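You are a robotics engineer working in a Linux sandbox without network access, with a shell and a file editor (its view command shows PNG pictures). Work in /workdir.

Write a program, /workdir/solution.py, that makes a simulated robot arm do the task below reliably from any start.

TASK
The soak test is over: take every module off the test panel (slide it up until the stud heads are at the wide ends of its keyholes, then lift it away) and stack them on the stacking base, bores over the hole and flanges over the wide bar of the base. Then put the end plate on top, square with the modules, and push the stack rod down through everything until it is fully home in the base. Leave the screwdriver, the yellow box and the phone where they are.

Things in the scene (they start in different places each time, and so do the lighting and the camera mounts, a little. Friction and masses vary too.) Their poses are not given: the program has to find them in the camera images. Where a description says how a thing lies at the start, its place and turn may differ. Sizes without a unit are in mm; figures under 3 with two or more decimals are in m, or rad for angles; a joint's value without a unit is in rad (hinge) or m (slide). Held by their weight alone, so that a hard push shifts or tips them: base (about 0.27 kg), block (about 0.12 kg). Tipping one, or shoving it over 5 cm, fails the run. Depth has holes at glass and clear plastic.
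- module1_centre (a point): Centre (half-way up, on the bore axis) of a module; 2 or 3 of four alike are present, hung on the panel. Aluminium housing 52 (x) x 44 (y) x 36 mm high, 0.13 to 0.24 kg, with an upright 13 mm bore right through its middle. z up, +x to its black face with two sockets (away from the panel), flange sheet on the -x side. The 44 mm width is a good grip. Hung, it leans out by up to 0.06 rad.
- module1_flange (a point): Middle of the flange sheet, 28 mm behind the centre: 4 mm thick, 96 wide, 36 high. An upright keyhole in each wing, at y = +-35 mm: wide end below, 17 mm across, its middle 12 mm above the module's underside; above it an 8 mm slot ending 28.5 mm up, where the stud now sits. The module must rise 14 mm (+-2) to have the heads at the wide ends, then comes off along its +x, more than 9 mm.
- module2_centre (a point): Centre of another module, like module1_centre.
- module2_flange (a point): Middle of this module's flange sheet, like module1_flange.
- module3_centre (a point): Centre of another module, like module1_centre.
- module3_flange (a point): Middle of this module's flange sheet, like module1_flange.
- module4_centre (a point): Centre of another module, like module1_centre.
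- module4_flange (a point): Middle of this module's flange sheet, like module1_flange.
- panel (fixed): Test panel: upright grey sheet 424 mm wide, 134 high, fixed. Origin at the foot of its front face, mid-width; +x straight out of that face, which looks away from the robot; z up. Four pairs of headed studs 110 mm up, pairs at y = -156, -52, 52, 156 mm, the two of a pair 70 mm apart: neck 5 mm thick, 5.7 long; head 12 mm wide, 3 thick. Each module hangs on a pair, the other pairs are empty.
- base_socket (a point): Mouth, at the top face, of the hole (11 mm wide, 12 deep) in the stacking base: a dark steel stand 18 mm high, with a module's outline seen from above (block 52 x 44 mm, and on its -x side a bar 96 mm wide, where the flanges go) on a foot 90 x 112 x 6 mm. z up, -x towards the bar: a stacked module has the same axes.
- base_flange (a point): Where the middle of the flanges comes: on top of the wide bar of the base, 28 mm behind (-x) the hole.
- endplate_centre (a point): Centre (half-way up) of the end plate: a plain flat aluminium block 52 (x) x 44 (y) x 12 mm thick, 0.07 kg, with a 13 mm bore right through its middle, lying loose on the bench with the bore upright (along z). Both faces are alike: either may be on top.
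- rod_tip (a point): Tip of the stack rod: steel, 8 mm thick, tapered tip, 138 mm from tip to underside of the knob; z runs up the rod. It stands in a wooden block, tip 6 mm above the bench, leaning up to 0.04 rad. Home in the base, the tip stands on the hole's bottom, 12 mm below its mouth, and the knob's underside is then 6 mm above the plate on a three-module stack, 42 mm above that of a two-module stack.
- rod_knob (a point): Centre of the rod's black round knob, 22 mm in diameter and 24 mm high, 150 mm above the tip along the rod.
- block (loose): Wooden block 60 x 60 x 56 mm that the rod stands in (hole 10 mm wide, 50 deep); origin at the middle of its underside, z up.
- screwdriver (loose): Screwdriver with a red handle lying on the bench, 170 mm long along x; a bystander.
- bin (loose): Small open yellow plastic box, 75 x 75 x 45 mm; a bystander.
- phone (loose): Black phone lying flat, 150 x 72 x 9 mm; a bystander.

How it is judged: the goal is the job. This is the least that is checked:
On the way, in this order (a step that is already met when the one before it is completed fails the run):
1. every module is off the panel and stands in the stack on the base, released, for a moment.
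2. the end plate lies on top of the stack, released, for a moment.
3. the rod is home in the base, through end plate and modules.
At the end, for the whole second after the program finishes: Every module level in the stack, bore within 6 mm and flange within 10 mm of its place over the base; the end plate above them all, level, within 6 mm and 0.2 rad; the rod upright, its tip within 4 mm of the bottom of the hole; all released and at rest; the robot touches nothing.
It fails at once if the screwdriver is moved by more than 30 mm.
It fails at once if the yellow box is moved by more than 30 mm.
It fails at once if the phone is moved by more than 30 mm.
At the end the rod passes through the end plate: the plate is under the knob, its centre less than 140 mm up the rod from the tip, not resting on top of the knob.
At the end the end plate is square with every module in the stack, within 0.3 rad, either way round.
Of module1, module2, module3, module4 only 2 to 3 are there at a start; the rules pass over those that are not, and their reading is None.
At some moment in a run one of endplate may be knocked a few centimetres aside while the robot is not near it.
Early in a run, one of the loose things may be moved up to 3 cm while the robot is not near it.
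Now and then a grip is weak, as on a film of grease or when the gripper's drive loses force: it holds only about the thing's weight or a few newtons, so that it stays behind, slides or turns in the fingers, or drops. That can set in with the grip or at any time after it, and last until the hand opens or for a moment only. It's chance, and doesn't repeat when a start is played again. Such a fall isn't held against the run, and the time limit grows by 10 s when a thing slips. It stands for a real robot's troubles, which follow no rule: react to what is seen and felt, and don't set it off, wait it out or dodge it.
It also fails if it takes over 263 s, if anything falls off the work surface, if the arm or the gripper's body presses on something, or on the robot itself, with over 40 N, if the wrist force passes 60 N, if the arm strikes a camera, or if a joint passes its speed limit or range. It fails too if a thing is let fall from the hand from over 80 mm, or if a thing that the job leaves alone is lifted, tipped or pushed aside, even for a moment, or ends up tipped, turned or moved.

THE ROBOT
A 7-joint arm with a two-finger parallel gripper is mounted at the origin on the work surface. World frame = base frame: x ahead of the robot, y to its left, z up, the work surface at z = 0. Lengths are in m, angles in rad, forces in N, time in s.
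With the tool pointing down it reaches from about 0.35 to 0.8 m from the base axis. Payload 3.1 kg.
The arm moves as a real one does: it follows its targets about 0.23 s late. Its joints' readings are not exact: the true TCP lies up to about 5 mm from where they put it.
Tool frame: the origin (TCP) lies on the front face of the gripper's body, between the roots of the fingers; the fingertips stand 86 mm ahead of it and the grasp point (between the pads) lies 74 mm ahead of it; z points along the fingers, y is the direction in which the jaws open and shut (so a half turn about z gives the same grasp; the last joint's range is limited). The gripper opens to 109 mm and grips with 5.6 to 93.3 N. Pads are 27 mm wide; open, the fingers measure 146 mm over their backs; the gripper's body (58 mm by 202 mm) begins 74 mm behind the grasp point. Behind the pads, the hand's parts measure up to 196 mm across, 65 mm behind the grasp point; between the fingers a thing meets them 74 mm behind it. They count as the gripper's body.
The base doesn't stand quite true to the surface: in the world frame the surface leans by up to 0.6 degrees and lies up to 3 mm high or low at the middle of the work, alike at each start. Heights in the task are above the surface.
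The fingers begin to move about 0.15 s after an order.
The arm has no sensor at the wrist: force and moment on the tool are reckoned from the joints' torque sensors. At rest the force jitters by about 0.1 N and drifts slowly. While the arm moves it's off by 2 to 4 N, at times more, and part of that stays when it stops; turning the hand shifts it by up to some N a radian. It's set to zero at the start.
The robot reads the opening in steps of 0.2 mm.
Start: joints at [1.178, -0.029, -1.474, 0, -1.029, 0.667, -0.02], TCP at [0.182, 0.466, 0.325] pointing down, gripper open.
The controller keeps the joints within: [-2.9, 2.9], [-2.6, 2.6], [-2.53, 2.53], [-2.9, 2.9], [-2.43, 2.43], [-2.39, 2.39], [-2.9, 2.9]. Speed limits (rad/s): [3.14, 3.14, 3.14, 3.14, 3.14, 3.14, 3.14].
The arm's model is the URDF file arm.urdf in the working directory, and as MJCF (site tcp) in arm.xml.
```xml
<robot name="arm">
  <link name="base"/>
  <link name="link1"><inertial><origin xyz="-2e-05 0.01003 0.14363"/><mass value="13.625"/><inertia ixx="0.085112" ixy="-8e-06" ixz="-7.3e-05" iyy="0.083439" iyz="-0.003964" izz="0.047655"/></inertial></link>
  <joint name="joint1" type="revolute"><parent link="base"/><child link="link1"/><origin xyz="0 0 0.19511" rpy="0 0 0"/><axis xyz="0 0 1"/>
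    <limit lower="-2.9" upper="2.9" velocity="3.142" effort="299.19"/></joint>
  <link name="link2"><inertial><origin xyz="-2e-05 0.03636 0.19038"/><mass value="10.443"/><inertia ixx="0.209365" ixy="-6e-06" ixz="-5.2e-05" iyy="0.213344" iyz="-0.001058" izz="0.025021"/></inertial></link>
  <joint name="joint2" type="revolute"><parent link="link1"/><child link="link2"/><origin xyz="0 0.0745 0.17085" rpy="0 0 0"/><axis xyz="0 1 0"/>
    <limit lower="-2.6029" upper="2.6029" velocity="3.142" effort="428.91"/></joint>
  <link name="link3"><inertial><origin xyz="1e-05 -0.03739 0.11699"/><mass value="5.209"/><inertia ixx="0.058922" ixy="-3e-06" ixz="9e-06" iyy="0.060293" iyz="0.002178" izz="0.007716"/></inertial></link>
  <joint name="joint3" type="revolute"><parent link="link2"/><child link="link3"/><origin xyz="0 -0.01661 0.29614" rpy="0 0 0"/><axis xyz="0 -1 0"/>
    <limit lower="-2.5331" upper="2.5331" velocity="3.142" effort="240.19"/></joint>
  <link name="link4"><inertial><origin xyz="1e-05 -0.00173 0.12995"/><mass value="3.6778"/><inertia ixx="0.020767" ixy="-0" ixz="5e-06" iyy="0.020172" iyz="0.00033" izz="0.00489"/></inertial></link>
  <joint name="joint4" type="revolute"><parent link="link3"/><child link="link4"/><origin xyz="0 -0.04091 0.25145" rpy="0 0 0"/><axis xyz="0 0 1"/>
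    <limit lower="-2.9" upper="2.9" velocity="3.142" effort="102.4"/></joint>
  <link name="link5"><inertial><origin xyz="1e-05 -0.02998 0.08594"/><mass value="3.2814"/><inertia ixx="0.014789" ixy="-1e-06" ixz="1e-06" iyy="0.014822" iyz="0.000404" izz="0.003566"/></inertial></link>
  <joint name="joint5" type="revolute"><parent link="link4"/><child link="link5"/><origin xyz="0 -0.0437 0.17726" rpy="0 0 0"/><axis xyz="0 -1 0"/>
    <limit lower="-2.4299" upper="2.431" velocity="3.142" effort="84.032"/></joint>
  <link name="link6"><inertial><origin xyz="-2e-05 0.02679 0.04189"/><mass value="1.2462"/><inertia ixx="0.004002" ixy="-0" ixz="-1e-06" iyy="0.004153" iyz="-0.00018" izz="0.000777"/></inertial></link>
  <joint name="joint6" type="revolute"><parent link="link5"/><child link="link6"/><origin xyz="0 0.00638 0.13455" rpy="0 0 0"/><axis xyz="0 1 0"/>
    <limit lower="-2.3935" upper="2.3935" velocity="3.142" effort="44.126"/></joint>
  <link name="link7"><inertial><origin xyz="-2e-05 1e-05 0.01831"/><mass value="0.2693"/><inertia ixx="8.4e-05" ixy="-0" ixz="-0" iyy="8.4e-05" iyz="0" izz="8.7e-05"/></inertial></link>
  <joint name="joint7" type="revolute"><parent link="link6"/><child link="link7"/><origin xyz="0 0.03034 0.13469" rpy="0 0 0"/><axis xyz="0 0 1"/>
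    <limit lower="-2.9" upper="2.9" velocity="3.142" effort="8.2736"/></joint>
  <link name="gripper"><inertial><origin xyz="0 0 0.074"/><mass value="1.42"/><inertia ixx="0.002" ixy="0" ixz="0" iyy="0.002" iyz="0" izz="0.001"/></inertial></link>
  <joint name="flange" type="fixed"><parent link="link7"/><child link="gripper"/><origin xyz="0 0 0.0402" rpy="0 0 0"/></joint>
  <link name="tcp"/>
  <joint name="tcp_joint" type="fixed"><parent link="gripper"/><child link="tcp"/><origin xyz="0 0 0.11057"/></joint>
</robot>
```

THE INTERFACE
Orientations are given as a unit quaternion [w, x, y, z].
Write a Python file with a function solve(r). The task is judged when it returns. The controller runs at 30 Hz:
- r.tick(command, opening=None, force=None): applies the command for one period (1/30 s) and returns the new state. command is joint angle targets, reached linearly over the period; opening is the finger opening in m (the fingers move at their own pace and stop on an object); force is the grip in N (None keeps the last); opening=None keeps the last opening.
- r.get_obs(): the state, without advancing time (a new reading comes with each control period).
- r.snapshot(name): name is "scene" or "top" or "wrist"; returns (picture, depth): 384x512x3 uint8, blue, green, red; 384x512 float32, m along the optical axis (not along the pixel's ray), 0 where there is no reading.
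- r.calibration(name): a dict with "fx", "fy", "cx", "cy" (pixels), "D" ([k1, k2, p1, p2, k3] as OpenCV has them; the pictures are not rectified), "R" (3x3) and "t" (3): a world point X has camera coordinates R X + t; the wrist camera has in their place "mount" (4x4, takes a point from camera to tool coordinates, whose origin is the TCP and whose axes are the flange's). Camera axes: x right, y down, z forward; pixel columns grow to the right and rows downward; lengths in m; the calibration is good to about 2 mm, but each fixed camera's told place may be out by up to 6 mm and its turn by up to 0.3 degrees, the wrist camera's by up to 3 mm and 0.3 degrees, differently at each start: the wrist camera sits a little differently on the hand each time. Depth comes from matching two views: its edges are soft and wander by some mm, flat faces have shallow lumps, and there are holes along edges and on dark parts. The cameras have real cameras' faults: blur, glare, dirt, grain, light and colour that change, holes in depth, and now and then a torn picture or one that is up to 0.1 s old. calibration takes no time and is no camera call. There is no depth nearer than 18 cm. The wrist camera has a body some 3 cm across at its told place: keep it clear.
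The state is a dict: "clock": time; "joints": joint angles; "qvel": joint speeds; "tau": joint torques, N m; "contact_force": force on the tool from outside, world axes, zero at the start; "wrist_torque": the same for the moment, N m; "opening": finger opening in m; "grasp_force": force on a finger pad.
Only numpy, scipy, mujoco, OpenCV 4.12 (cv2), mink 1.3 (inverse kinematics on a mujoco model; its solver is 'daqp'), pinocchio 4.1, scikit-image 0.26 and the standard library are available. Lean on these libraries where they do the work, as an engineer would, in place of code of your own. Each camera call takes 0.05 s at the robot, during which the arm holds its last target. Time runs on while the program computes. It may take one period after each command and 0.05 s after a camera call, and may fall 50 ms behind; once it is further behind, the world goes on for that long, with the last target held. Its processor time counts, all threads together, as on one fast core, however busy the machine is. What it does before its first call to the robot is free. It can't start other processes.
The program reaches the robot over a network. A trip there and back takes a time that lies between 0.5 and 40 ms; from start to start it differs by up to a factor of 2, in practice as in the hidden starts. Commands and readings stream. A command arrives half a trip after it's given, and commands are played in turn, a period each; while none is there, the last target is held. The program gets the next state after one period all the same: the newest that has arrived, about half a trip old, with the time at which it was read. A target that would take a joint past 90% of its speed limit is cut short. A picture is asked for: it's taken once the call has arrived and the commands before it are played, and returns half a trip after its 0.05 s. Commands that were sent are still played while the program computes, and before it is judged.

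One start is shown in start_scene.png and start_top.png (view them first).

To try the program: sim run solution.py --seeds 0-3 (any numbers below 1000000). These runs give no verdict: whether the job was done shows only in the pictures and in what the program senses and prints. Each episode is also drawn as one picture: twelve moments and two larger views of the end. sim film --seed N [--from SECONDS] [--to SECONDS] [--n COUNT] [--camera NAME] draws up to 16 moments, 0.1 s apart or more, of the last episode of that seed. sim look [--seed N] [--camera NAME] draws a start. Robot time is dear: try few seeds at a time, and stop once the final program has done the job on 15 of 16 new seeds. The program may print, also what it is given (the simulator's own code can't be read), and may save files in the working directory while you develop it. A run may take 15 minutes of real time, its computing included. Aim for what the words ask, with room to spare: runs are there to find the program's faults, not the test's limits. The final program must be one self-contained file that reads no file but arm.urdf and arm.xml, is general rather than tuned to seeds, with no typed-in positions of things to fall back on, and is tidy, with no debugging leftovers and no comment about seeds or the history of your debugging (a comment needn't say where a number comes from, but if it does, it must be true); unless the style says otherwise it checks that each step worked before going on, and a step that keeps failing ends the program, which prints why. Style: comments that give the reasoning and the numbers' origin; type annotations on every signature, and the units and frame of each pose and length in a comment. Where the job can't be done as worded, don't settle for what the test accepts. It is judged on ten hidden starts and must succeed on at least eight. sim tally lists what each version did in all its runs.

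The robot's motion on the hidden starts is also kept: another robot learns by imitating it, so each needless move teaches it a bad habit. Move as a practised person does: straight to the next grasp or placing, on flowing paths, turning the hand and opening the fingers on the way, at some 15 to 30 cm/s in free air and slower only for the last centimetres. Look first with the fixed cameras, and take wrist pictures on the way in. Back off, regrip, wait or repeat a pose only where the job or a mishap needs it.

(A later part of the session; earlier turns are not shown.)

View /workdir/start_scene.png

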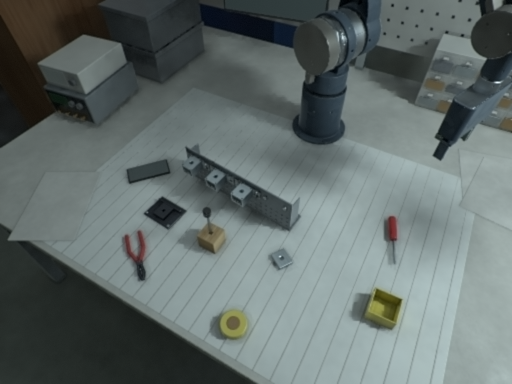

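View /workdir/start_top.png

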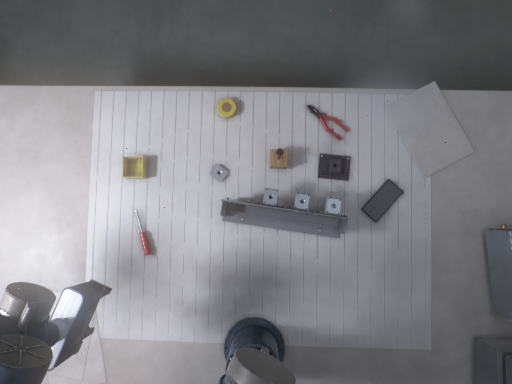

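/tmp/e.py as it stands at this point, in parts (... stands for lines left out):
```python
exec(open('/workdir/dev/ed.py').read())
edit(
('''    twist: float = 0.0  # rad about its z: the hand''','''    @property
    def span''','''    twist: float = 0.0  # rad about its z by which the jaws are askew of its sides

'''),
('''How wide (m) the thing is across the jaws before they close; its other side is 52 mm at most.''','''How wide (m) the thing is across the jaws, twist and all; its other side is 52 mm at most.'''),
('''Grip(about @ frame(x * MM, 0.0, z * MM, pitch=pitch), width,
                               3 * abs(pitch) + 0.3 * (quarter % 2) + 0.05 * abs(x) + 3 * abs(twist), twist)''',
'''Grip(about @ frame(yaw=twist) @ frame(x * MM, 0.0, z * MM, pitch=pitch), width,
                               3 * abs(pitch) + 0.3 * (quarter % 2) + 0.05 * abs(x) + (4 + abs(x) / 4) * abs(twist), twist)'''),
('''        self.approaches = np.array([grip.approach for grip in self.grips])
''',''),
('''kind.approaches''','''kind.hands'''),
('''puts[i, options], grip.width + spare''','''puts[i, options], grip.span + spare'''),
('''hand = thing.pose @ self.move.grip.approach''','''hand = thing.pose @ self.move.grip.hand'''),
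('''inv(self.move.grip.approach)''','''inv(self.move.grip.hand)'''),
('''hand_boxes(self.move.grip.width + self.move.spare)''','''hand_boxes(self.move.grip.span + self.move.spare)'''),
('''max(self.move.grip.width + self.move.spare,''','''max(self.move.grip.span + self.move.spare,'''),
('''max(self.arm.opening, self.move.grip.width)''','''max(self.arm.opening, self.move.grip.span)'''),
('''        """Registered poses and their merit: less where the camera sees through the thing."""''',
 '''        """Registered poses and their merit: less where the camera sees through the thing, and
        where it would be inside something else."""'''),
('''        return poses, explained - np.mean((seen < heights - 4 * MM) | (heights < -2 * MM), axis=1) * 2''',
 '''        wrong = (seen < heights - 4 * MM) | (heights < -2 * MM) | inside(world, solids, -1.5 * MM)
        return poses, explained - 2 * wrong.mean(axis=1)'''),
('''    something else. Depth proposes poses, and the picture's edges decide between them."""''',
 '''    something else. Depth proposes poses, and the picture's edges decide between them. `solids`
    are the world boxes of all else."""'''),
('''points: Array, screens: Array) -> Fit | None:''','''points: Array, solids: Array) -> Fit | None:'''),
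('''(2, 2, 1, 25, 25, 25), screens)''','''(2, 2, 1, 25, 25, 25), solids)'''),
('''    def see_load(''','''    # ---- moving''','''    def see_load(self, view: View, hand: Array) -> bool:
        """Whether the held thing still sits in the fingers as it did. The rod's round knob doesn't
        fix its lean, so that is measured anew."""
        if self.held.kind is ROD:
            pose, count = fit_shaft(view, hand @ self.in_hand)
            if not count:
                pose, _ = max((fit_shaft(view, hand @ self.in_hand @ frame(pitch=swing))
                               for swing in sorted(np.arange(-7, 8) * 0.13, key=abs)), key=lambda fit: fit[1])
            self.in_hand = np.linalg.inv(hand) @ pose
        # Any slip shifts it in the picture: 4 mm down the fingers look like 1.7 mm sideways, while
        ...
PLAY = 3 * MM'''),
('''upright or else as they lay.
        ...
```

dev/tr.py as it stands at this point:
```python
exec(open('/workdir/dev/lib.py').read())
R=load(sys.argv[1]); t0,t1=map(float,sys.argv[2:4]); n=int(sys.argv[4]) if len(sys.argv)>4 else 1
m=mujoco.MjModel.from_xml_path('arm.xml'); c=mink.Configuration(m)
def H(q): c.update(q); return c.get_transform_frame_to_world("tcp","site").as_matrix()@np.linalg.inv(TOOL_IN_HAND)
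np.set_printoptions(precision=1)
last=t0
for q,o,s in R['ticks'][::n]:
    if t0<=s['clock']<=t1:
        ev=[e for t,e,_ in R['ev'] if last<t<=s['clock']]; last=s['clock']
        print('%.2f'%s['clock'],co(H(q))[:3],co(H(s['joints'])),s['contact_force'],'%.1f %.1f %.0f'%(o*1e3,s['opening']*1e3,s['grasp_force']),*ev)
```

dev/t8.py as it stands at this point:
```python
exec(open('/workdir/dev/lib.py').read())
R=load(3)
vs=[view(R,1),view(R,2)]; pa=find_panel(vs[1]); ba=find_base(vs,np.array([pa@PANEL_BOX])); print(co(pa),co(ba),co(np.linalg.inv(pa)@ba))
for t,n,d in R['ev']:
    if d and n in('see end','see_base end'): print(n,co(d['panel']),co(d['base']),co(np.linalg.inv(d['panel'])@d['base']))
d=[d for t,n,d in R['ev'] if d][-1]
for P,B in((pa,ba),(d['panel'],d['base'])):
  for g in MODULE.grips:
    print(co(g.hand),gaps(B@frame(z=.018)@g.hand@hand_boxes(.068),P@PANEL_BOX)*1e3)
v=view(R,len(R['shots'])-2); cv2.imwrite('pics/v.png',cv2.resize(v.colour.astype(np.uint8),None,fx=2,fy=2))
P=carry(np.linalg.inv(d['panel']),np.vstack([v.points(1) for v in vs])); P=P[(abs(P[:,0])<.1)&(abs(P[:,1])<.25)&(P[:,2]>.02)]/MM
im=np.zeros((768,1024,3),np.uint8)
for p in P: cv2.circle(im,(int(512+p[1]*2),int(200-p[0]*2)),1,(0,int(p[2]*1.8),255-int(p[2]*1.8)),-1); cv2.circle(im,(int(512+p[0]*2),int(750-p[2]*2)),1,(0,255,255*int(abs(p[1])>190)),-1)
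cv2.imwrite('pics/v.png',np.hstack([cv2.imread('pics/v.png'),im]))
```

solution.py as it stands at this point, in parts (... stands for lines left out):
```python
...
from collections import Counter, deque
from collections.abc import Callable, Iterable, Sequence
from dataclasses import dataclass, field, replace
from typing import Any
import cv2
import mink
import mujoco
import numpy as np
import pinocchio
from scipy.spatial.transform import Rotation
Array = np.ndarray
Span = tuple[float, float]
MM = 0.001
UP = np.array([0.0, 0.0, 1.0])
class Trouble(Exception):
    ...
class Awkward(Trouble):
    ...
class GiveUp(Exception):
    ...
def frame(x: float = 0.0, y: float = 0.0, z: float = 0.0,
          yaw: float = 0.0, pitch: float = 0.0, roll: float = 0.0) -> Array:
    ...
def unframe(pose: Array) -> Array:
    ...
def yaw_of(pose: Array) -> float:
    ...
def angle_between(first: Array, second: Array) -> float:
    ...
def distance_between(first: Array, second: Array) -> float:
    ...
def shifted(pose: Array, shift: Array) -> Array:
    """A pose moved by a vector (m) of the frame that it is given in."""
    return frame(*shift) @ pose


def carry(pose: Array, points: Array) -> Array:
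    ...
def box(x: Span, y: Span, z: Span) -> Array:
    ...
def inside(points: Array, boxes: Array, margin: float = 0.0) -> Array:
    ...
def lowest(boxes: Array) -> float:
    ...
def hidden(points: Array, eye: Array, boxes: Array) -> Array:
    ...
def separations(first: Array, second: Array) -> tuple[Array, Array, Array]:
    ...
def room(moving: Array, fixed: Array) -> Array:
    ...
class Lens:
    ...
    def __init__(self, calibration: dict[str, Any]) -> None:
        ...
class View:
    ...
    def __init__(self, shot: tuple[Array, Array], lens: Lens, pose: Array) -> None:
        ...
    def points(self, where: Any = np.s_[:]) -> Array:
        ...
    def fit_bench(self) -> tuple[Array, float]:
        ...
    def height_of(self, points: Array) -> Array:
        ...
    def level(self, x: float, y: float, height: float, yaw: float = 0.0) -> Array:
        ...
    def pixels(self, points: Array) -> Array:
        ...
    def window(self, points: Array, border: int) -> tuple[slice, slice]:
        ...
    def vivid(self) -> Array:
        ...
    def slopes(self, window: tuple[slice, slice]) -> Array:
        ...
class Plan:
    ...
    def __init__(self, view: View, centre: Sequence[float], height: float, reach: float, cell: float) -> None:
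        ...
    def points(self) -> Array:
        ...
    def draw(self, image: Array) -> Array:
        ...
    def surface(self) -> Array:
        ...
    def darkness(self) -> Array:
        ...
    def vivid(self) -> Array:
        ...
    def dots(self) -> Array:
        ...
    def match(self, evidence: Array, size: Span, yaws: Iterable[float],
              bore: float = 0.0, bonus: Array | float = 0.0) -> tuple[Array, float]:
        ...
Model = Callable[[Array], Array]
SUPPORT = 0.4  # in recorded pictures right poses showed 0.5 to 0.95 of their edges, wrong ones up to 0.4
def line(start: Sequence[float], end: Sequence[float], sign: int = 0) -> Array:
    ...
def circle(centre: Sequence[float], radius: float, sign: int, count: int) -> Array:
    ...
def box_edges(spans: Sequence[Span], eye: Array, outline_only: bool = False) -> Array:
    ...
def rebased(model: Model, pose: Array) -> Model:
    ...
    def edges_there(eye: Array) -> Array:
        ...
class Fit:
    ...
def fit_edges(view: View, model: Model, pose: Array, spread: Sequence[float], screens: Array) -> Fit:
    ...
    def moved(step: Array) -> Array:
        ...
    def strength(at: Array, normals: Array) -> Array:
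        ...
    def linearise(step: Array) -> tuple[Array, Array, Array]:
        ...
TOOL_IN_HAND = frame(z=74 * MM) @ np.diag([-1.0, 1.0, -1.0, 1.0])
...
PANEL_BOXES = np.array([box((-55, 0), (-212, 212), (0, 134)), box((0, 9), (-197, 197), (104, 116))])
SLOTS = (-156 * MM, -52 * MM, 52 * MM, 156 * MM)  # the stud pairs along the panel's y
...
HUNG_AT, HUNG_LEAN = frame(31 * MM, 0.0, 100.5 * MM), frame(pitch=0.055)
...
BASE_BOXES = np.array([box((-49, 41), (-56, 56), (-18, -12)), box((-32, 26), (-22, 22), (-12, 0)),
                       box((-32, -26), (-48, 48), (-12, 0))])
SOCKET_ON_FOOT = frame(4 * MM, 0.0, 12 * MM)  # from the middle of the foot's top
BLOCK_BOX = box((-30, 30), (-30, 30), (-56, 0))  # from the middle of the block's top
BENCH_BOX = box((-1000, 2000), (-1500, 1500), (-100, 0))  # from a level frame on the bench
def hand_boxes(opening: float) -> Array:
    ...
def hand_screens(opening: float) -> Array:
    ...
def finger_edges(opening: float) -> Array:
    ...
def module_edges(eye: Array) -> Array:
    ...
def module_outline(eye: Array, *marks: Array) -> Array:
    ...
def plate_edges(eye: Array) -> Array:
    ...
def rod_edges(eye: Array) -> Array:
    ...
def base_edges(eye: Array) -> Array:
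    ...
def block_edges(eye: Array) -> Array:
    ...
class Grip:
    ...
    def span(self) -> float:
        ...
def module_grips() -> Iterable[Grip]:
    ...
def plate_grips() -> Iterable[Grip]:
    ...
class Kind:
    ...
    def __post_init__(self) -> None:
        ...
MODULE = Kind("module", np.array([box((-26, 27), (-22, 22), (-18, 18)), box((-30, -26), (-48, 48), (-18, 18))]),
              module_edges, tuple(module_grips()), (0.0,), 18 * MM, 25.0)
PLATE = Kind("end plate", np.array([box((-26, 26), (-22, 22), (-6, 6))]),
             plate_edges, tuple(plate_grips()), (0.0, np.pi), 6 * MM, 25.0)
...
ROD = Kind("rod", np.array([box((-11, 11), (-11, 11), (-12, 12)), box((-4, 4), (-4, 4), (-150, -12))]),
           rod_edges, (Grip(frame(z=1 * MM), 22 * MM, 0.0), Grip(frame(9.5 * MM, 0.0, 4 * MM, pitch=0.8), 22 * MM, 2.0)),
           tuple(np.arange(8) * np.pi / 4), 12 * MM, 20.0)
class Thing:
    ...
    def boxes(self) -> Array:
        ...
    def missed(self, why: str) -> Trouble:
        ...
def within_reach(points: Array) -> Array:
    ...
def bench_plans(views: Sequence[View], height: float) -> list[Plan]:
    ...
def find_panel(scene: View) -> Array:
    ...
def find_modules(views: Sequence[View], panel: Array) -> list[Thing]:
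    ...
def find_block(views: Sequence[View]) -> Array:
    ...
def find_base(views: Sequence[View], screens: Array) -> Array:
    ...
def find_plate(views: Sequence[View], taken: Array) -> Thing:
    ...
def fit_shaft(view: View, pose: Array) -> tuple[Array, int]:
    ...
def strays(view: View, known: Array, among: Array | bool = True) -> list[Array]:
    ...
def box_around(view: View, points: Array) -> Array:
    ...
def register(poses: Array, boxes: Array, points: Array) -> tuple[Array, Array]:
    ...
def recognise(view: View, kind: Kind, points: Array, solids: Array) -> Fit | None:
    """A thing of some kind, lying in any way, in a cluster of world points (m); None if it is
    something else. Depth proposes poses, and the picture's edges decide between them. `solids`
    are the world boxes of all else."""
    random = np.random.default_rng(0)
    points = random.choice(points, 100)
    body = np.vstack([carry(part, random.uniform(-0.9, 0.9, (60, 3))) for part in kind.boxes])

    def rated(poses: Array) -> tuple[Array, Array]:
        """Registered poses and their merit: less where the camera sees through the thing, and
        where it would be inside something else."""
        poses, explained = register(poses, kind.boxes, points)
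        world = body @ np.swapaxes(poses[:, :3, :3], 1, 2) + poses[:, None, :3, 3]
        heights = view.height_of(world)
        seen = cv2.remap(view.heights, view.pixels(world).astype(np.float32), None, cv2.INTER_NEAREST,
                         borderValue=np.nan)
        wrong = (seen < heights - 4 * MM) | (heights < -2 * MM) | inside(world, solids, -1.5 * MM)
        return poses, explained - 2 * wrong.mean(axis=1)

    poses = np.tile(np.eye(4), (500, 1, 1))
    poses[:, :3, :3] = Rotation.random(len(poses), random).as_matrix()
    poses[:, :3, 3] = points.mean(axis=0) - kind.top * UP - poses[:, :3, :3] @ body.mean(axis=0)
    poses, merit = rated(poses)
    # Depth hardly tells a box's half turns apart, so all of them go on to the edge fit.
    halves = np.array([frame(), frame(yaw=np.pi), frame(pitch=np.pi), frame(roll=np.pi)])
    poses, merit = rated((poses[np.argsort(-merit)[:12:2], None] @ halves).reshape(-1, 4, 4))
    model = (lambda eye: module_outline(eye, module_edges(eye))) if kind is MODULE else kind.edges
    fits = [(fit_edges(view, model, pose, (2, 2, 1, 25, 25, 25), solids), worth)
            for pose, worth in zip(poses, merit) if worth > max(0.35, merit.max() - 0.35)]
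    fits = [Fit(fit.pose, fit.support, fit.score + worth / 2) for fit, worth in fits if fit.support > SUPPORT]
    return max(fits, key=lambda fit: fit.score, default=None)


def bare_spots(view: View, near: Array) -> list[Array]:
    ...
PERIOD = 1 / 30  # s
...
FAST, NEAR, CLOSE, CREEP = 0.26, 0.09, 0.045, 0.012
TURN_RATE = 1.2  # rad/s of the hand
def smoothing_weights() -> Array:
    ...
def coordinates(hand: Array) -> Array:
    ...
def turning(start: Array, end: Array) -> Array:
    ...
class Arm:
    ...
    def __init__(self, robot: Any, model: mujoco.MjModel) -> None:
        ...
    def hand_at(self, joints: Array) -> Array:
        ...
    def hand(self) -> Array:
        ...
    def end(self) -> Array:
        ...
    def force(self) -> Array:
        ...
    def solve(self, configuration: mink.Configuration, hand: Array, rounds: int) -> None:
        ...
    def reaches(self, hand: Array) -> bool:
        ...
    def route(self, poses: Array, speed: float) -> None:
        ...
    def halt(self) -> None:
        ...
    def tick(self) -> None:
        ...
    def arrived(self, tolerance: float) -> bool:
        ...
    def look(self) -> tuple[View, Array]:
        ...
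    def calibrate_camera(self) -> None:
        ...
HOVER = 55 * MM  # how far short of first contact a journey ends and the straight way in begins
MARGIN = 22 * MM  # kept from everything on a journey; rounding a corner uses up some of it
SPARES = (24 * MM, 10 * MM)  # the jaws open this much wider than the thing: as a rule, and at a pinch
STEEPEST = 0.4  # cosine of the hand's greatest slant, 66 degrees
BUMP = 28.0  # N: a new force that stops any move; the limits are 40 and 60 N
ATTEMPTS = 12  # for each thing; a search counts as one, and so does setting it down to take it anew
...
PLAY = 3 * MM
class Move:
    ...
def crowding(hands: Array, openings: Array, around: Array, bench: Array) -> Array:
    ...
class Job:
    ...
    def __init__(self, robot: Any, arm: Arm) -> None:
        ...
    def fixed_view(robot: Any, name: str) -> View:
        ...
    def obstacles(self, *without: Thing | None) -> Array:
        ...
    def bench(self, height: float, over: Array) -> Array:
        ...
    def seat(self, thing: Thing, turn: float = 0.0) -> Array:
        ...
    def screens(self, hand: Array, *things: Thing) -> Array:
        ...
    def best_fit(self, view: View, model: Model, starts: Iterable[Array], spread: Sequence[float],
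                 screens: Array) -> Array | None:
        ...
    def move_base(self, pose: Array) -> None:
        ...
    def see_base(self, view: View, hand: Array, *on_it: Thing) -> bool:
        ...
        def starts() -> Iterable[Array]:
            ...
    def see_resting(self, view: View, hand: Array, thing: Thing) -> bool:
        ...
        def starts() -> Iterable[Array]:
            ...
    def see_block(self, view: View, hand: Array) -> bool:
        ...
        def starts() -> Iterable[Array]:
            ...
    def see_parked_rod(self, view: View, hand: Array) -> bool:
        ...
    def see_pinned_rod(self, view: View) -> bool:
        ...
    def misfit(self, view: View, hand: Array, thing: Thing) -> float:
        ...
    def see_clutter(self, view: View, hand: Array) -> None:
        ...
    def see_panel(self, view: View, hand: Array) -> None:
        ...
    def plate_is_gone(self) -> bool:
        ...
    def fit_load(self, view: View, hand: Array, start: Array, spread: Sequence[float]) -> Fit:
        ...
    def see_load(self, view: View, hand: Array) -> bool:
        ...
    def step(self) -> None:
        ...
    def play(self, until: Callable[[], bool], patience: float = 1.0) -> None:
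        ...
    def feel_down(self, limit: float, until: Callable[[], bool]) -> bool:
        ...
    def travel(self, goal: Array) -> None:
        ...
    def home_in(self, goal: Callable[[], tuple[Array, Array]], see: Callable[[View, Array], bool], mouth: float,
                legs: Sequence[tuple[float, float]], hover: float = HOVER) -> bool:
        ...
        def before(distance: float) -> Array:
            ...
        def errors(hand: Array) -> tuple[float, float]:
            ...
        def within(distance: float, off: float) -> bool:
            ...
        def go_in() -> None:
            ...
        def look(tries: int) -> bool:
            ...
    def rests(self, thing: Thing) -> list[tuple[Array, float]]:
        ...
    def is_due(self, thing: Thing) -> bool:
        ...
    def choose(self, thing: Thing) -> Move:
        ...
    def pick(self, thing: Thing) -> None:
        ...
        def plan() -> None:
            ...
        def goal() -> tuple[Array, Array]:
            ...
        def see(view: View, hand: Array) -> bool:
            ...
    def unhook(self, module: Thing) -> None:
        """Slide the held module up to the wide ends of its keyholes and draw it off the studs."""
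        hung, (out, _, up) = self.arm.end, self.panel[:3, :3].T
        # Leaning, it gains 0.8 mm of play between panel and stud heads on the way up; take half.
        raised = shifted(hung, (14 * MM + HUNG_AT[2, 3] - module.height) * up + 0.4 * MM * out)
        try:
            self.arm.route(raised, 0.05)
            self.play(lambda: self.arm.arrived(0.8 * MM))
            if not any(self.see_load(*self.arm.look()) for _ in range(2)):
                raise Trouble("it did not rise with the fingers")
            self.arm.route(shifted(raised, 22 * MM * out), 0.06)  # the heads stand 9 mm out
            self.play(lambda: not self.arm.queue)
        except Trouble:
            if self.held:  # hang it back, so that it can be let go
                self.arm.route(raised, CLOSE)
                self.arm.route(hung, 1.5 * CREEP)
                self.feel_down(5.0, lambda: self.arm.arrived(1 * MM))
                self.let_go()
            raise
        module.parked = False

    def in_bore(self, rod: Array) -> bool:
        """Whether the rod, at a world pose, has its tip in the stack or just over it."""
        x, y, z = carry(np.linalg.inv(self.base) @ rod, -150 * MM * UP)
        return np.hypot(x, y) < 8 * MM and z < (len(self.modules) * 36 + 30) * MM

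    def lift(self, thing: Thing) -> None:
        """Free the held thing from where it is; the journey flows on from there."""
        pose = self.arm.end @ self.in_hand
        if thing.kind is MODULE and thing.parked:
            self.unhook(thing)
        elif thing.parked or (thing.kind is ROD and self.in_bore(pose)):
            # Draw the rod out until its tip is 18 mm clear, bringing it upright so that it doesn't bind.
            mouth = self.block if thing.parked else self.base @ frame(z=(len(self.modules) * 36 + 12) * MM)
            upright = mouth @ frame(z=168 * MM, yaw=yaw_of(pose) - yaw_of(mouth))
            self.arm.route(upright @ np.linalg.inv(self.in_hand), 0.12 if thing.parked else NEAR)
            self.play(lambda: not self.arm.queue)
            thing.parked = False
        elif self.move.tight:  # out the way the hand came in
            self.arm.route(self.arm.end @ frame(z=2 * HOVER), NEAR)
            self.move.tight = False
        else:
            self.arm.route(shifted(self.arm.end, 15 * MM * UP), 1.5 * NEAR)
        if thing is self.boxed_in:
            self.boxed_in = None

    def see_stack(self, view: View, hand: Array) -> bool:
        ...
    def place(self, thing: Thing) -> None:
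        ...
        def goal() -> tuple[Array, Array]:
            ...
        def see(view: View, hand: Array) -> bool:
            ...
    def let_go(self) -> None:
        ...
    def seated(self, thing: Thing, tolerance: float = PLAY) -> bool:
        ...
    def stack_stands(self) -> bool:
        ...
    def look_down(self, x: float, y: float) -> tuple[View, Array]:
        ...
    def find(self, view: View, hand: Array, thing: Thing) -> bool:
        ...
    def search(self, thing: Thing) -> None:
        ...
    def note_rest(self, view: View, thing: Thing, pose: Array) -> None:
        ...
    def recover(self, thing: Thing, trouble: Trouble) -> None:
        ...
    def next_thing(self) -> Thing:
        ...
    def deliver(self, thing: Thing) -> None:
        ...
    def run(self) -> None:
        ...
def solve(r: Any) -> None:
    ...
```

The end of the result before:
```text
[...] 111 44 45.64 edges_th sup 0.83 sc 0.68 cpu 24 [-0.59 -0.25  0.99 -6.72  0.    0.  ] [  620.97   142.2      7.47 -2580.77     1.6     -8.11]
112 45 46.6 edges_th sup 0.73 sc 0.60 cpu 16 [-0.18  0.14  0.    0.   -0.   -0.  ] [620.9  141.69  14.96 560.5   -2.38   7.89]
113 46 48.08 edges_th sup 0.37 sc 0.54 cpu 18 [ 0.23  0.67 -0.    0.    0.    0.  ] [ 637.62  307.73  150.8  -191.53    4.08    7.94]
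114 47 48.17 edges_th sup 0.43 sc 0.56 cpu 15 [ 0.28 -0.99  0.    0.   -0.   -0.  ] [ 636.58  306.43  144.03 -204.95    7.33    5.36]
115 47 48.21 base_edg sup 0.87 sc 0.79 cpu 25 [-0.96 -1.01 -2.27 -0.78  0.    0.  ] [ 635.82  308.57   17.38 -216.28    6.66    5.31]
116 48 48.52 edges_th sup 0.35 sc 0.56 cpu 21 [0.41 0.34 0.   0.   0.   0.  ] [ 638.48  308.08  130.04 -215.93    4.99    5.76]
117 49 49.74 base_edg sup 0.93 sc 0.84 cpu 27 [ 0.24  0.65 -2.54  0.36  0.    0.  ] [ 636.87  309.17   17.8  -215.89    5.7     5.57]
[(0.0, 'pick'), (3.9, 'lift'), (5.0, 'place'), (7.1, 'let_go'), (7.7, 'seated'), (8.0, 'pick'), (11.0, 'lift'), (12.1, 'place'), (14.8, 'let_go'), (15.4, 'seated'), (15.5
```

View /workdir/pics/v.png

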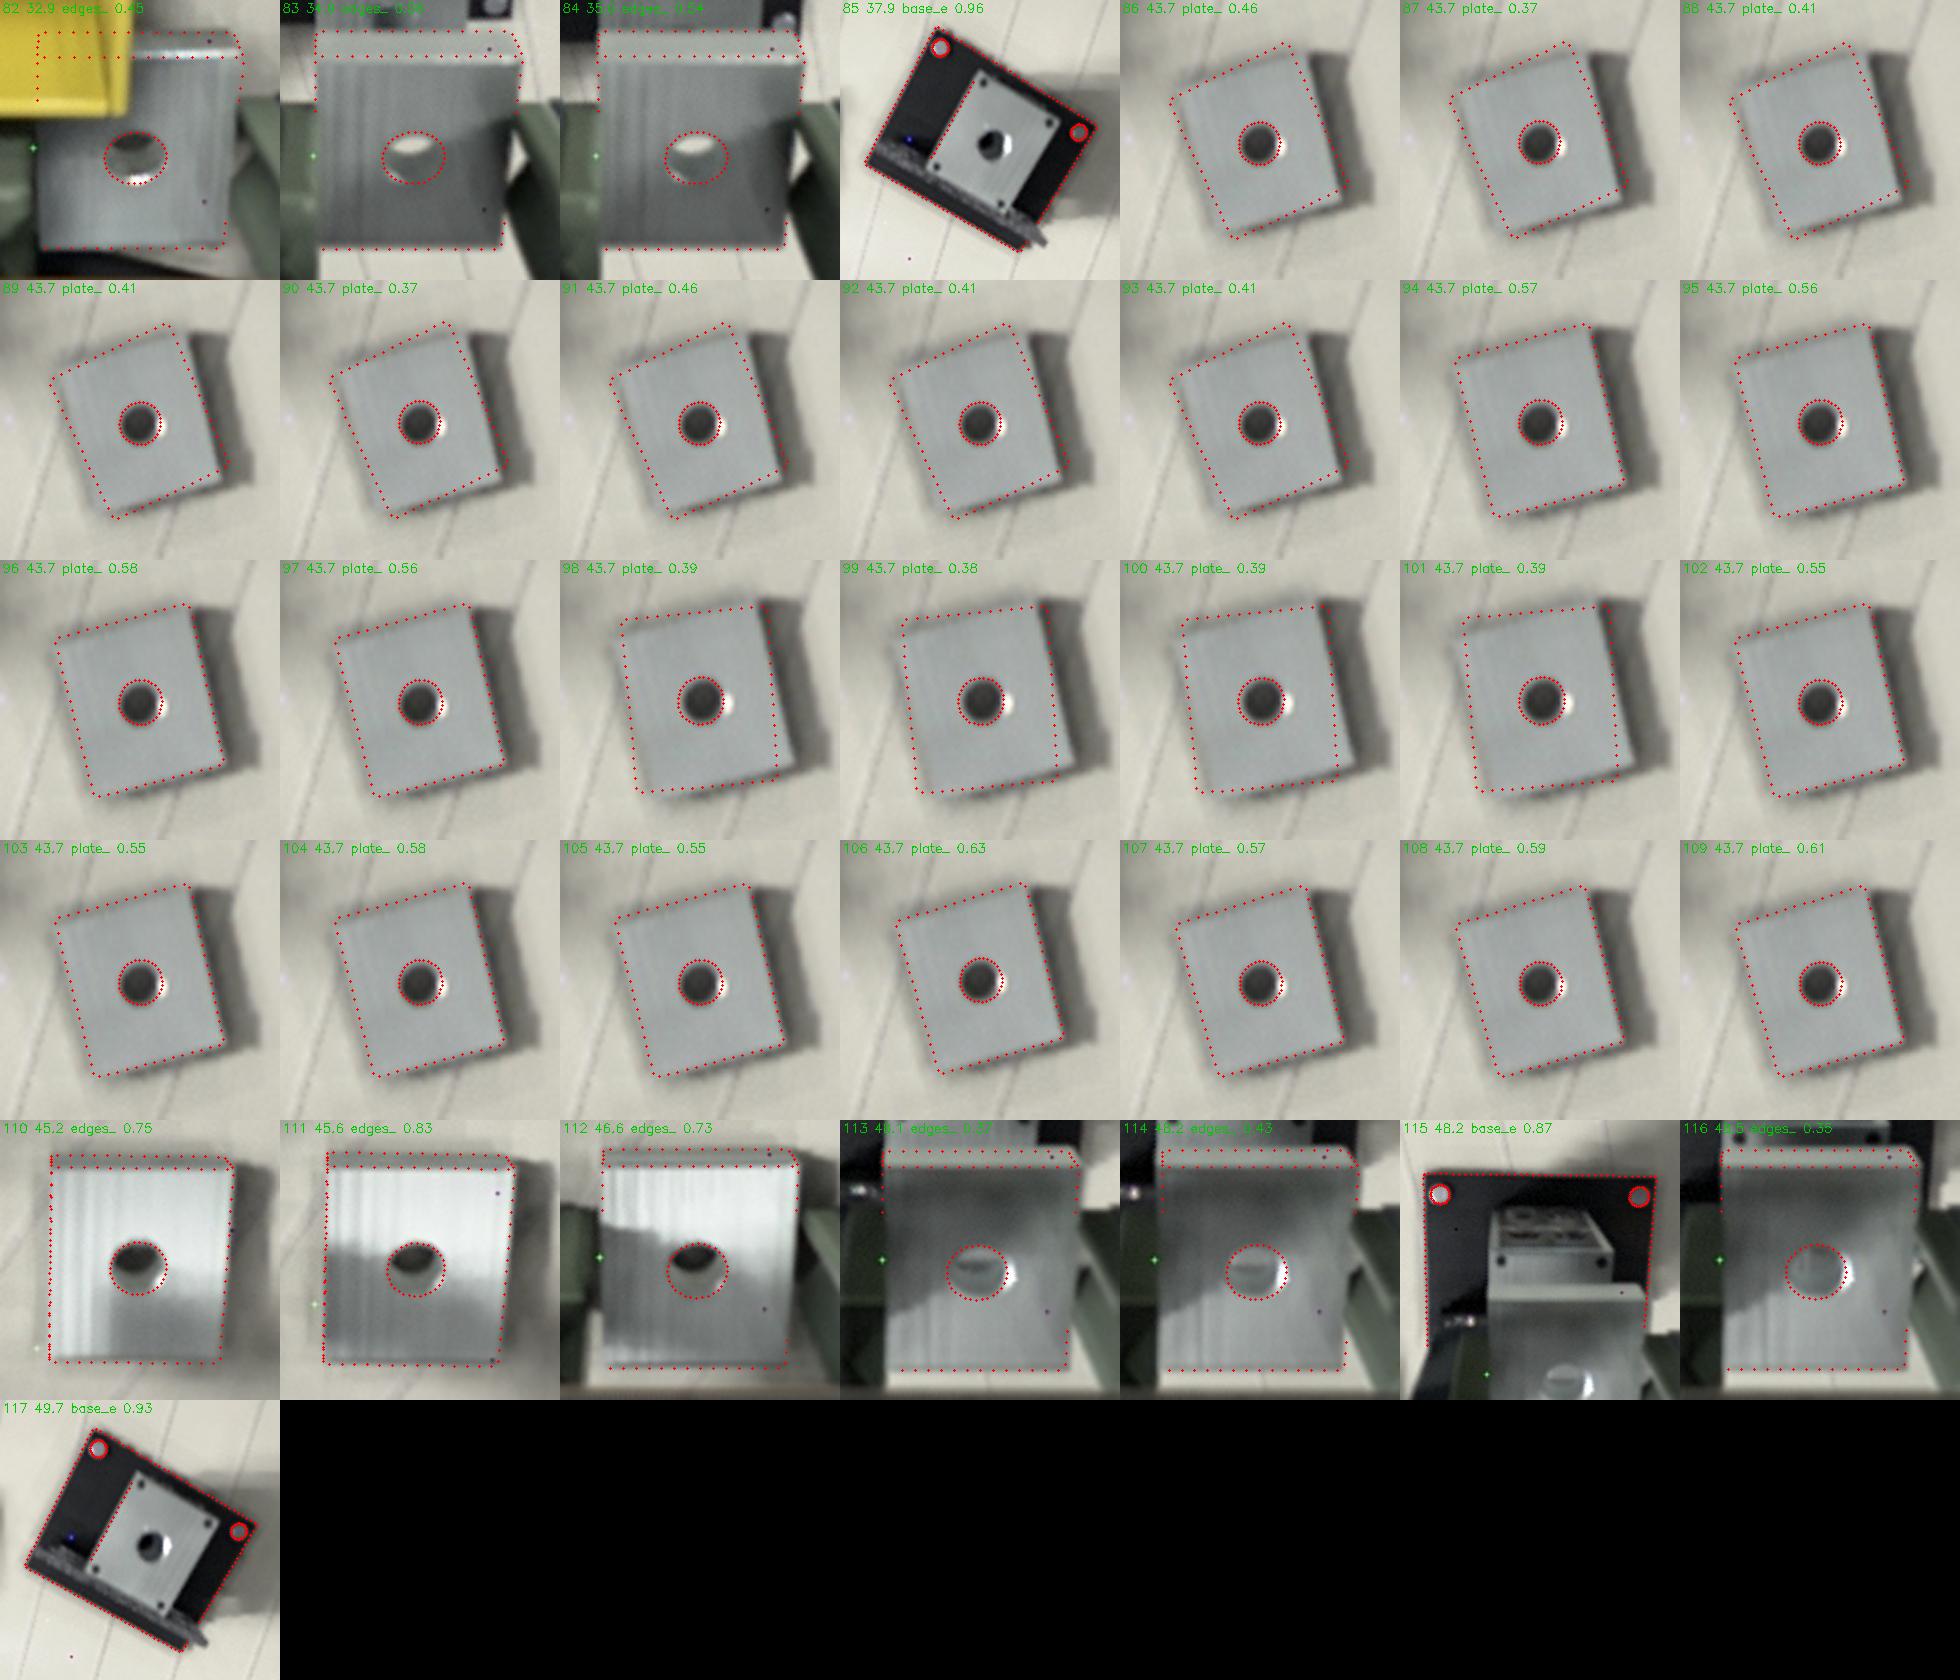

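```bash
cd /workdir && cat > /tmp/e.py <<'E'
exec(open('/workdir/dev/ed.py').read())
edit(
('''        # Any slip shifts it in the picture''','''    # ---- moving''','''        # Any slip shifts it in the picture: 4 mm down the fingers look like 1.7 mm sideways.
        fit = self.fit_load(view, hand, self.in_hand, (2, 0.7, 0, 0, 0, 0))
        shift, support = abs((fit.pose - self.in_hand)[0, 3]), fit.support
        if abs(self.arm.state["opening"] - self.closed) > 1.5 * MM:
            return False
        if self.held.kind is not PLATE:
            return support > SUPPORT and shift < 1.7 * MM
        # The plain plate's edges can be faint, or glint and so mislead by 1.4 mm. Only a gross
        # change counts for it; if it hangs lower than thought, that is felt in time.
        if support > SUPPORT and 1.5 * MM < shift < 4 * MM:
            self.in_hand = fit.pose
        return support > 0.25 and shift < 4 * MM

'''),
('''(2, 2, 1, 25, 25, 25), solids)''','''(2, 2, 1, 25, 25, 80), solids)'''),
('''    halves = np.array([frame(), frame(yaw=np.pi), frame(pitch=np.pi), frame(roll=np.pi)])
''','''    halves = np.array([frame(), frame(yaw=np.pi), frame(pitch=np.pi), frame(roll=np.pi)])[:1 if kind is PLATE else 4]
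'''),
('''                self.feel_down(5.0, lambda: self.arm.arrived(1 * MM))
                self.let_go()
''','''                self.feel_down(5.0, lambda: self.arm.arrived(1 * MM))
                self.held = None
'''),
)
E
python3 /tmp/e.py; sim tally | tail -6; sim --help | head -40
```

```text
version 7, dev/rec.py: 8 runs, on seeds 1-8; peak wrist force 24 N, highest fall 48 mm, largest shift of a thing to be left alone 4 mm
version 8, dev/rec.py: 2 runs, on seeds 1-2; peak wrist force 44 N, highest fall 75 mm, largest shift of a thing to be left alone 1 mm
version 9, dev/rec.py: 3 runs, on seeds 1-3; peak wrist force 60 N, highest fall 75 mm, largest shift of a thing to be left alone 2 mm
version 10, dev/rec.py: 4 runs, on seeds 1,3,5,8; peak wrist force 12 N, highest fall 49 mm, largest shift of a thing to be left alone 4 mm
version 11, dev/rec.py: 4 runs, on seeds 1-2,5,8; peak wrist force 12 N, highest fall 41 mm, largest shift of a thing to be left alone 6 mm
The program as it stands hasn't run.
usage: sim [-h] {run,look,film,tally} ...

positional arguments:
  {run,look,film,tally}

options:
  -h, --help            show this help message and exit
```

```bash
cd /workdir && python3 - <<'E'
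exec(open('/workdir/dev/lib.py').read())
R=load(20); ims=[]
for i,s in enumerate(R['shots']):
    if s[3]=='top' or (s[3]=='wrist' and (28<s[2]<33 or 37<s[2]<38.5 or s[2]>75)):
        v=view(R,i); e=[d for t,n,d in R['ev'] if n=='see_base end' and t>=s[2]-.1][0]
        p=Plan(v,carry(e['base'],np.array([-.03,.12,0]))[:2],.045,.11,.0006); im=np.nan_to_num(p.draw(v.colour)).astype(np.uint8); im[::33,::3]=(0,0,255); im[::3,::33]=(0,0,255)
        cv2.putText(im,'%.1f'%s[2],(5,20),0,.6,(0,255,0),2); ims.append(im)
tile(ims,4)
E
python3 dev/tr.py 20 31.5 34.2 3 | cut -c1-140
```

View /workdir/pics/v.png

```text
31.53 [629.7 409.   47.8] [ 629.8  411.1   57.3 1655.2  133.6   -6.4] [3.  0.2 1. ] 68.0 68.1 0
31.63 [629.6 408.1  44.1] [ 630.3  410.5   53.  1656.6  132.8   -7.5] [3.1 0.3 1.7] 68.0 68.1 0
31.73 [629.7 407.7  39.4] [ 630.3  409.5   49.3 1657.9  132.4   -7.9] [3.6 0.3 1.5] 68.0 68.1 0
31.88 [629.8 407.1  34.9] [ 630.2  408.3   43.2 1658.8  132.3   -7.7] [ 3.3 -0.4  0.9] 68.0 68.1 0 see_base see_base end feel_down
31.98 [630.  406.5  30.7] [ 629.9  407.6   39.1 1659.1  132.7   -6.8] [ 3.7 -0.5  0.5] 68.0 68.1 0
32.08 [630.1 406.   26.9] [ 630.1  407.3   35.5 1659.2  132.4   -7.1] [ 3.6 -0.2  1.1] 68.0 68.1 0
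32.18 [630.2 405.4  22.8] [ 630.1  406.7   31.5 1658.5  132.4   -6.9] [3.4 0.2 0.9] 68.0 68.1 0
32.28 [630.2 405.   19.4] [ 630.1  406.1   27.5 1657.8  132.5   -6.6] [3.2 0.2 1.2] 68.0 68.1 0
32.38 [630.2 404.8  17.9] [ 630.   405.5   23.6 1657.5  132.7   -6.1] [ 3.2 -0.2  1.2] 68.0 68.1 0
32.48 [630.2 404.7  17.5] [ 629.9  405.    20.5 1657.4  132.8   -5.7] [ 2.5 -0.4  0.9] 68.0 68.1 0 feel_down end
32.58 [630.2 404.8  17.9] [ 630.   405.    18.9 1657.3  132.5   -6.2] [ 2.5 -0.3  0.6] 0.0 68.1 0
32.68 [630.2 404.8  18. ] [ 630.3  404.9   18.5 1657.3  132.5   -6.7] [ 2.1 -0.6  0.6] 0.0 63.7 0
32.78 [630.2 404.8  18. ] [ 630.4  405.    18.5 1657.2  132.3   -7. ] [ 2.1 -0.6  1. ] 0.0 46.0 0
32.94 [630.2 404.8  18. ] [ 630.4  405.    18.5 1657.3  132.3   -7.1] [ 2.1 -0.8  1.9] 0.0 43.8 25 pick end lift lift end place
33.04 [630.2 404.8  21.5] [ 630.4  405.    18.5 1657.3  132.4   -7.1] [ 1.9 -0.7  2.3] 0.0 43.8 25
33.14 [630.2 404.6  35.5] [ 630.3  404.9   18.5 1657.2  132.4   -6.9] [ 2.9 -0.2  1.3] 0.0 43.8 25
33.24 [630.3 403.4  61.4] [ 627.2  402.6   20.7 1659.3  136.8    1. ] [ 2.5 -1.  -3.2] 0.0 43.8 25
33.34 [630.4 401.7  90.9] [ 626.7  401.9   35.2 1666.8  137.7    3.1] [ 1.5 -0.8 -3.7] 0.0 43.8 25
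33.44 [630.5 400.3 117.2] [ 630.6  403.3   62.3 1679.3  133.2   -6.1] [ 2.4 -0.1 -1.4] 0.0 43.8 25
33.54 [630.8 396.7 136.6] [ 633.2  403.6   91.3 1695.7  130.   -13.2] [ 3.4 -0.1 -0.4] 0.0 43.8 25
33.64 [631.4 386.8 138.2] [ 633.5  401.7  114.4 1728.9  129.7  -14.2] [ 3.1 -0.9  0.1] 0.0 43.8 19
33.74 [632.1 376.2 137.7] [ 634.   396.9  129.9 1799.4  130.   -15.4] [4.5 0.5 1. ] 0.0 43.6 25
33.84 [632.7 367.  141. ] [ 633.7  388.4  136.8 1898.7  131.8  -13.7] [ 5.3  0.8 -0. ] 0.0 43.6 25
33.94 [633.3 357.7 144.3] [ 633.2  378.8  140.5 2010.7  133.6  -10.8] [ 5.8 -0.4 -0.1] 0.0 43.6 25
34.04 [633.9 348.5 147.7] [ 633.8  369.7  144.7 2127.5  134.8  -11.4] [ 6.1  0.7 -0.5] 0.0 43.6 25
34.14 [634.5 339.3 151. ] [ 634.6  360.4  148.6 2246.4  136.8  -11.8] [ 6.4  0.9 -0.5] 0.0 43.6 25
```

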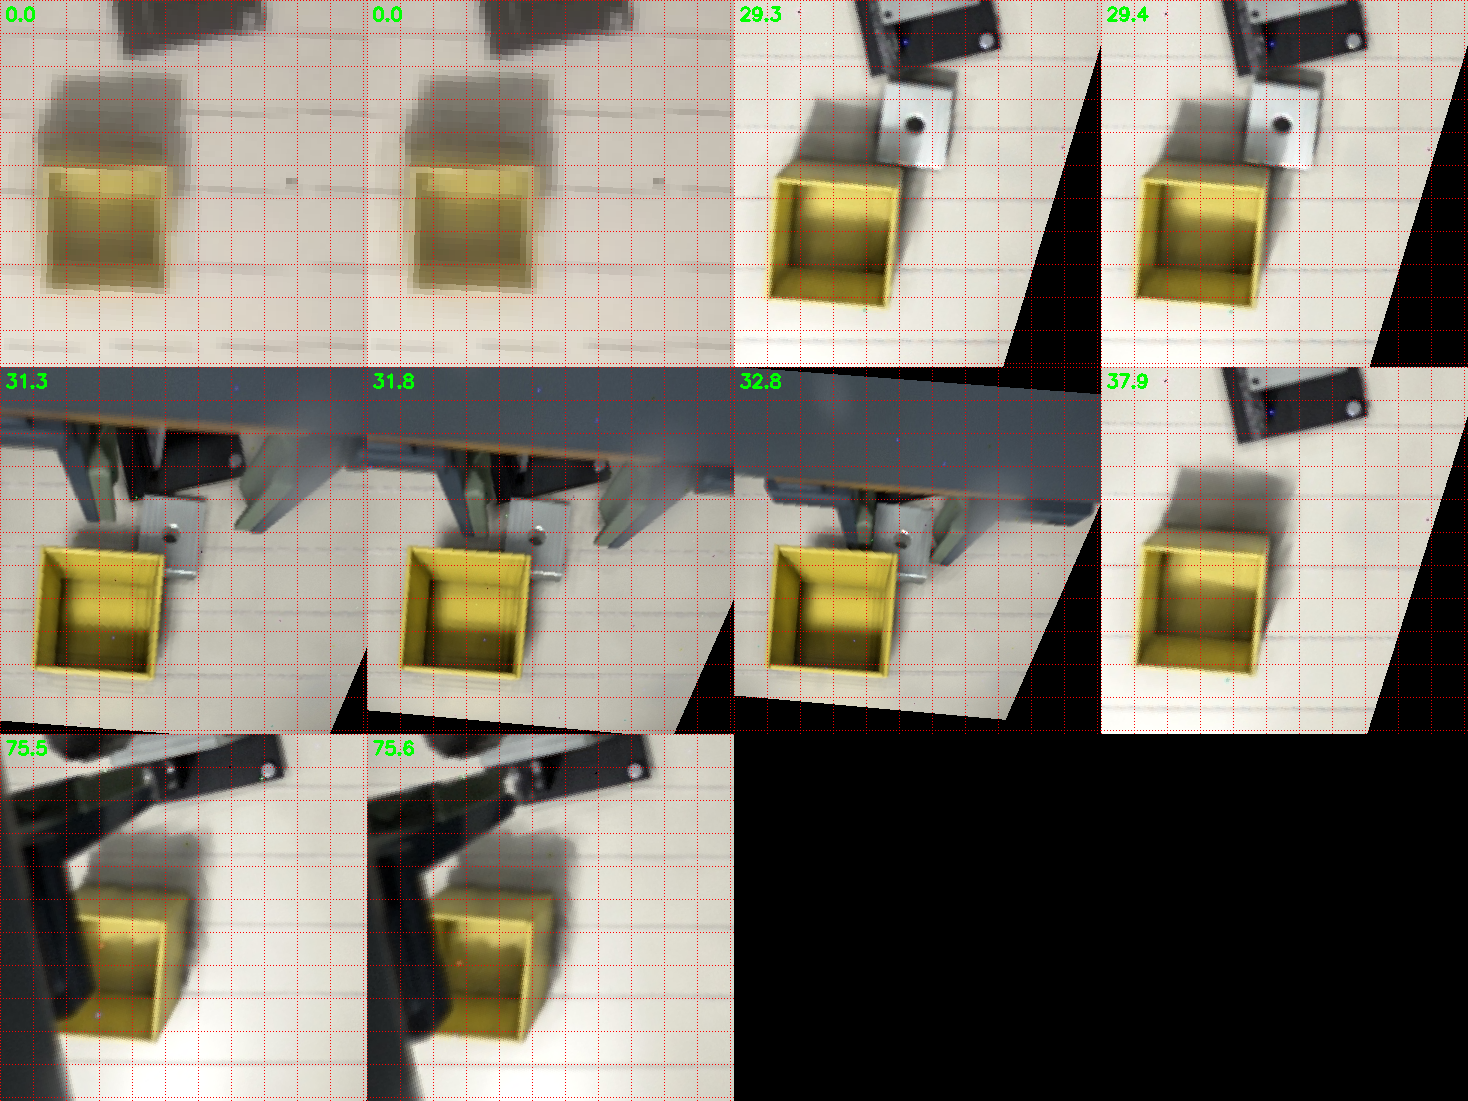

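```bash
cd /workdir && cat > /tmp/e.py <<'E'
exec(open('/workdir/dev/ed.py').read())
edit(
('''        elif self.move.tight:  # out the way''','''        if thing is self.boxed_in''','''        else:
            self.draw_clear(thing)
'''),
('''    def lift(self''','''    def draw_clear(self, thing: Thing) -> None:
        """Start the held thing upward. From a tight place it goes right out, slowly and on the
        slant that best misses walls and the studs above."""
        start, around = self.arm.end, np.concatenate([self.obstacles(thing), self.clutter])
        load = start @ self.in_hand @ thing.kind.boxes
        if not self.move.tight and room(shifted(load, 15 * MM * UP), around).min() > 10 * MM:
            self.arm.route(shifted(start, 15 * MM * UP), 1.5 * NEAR)
            return
        boxes = np.concatenate([start @ hand_boxes(self.closed)[:5], load])
        near = around[room(boxes, around).min(axis=0) < 0.1]
        slants = [UP + slope * (self.panel @ frame(yaw=k * np.pi / 4))[:3, 0] for slope in (0.1, 0.25) for k in range(8)]
        ways = np.array([UP, *slants]) * max(0.14 - lowest(load), 30 * MM)  # to just over the panel
        moved = np.array([[shifted(boxes, share * way) for share in np.linspace(0.1, 1, 7)] for way in ways])
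        pinch = np.sum(np.maximum(8 * MM - room(moved, near), 0) ** 2, axis=(1, 2, 3))
        self.arm.route(shifted(start, ways[pinch.argmin()]), NEAR)
        self.move.tight = False

    def lift(self'''),
('''    """A pose moved by a vector''','''    """A pose, or many poses or boxes, moved by a vector'''),
('''of the frame that it is given in."""
    return frame(*shift)''','''of the frame they are given in."""
    return frame(*shift)'''),
)
E
python3 /tmp/e.py; cat > dev/hook.py <<'E'

# induced drops: (event, occurrence, delay)
_done=set(); _until=[0]
def _hook(s,o,f):
    for i,(name,n,delay) in enumerate(_DROPS):
        ts=[t for t,e,_ in _REC['ev'] if e==name]
        if i not in _done and len(ts)>=n and _clock[0]>=ts[n-1]+delay:
            _done.add(i); _until[0]=_clock[0]+0.2; print('INDUCED',name,n,round(_clock[0],1))
    return (0.09,f) if _clock[0]<_until[0] else (o,f)
E
cat > dev/drop.sh <<'E'
cd /workdir; (cat dev/hook.py; echo "_DROPS=$2") > /tmp/h_$$.py; cat solution.py dev/tail.py /tmp/h_$$.py > dev/rec_$$.py; sim run dev/rec_$$.py --seeds $1; rm dev/rec_$$.py
E
bash dev/drop.sh 0,6 "[('place',1,0.0)]"
```

```text
seed 0: ran (20.25 s, 3.5 s of it while the program computed)
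  peaks (forces smoothed over 0.04 s; joint_speed as a share of its limit): {'wrist_N': 3.63, 'joint_speed': 0.19}
  printed:
    INDUCED place 1 5.4
    module: it slipped out of the fingers
    module: found 18 mm up, tilted by 3.11 rad
    module: the hand has no room to take it and put it down
    module: found 18 mm up, tilted by 0.00 rad
    module: the hand has no room to take it and put it down
    module: found 18 mm up, tilted by 0.00 rad
    module: the hand has no room to take it and put it down
    module: found 18 mm up, tilted by 0.00 rad
    module: the hand has no room to take it and put it down
    module: found 17 mm up, tilted by 0.06 rad
    module: the hand has no room to take it and put it down
    module: found 18 mm up, tilted by 0.00 rad
    giving up: the module could not be stacked in 12 tries
    record 21 t 18.2
seed 6: ran (69.8 s, 3.29 s of it while the program computed)
  peaks (forces smoothed over 0.04 s; joint_speed as a share of its limit): {'wrist_N': 11.71, 'joint_speed': 0.56}
  printed:
    INDUCED place 1 5.0
    module: it slipped out of the fingers
    module: found 17 mm up, tilted by 0.00 rad
    module: found 17 mm up, tilted by 0.00 rad
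    module: it stopped 10 mm above the stack
    module: found 16 mm up, tilted by 3.12 rad
    module: the hand has no room to take it and put it down
    module: found 16 mm up, tilted by 3.12 rad
    module: the hand has no room to take it and put it down
    module: found 17 mm up, tilted by 0.00 rad
    module: 0.5 mm from its seat
    module: 0.9 mm from its seat
    end plate: 0.9 mm from its seat
    rod: 0.6 mm from its seat
    end plate: 2.0 mm from its seat
    done: the stack is built and the rod is home
    record 22 t 68.3
seed 0 drawn, picture: /workdir/pics/film_55_0.png
seed 6 drawn, picture: /workdir/pics/film_55_6.png
2 run
```

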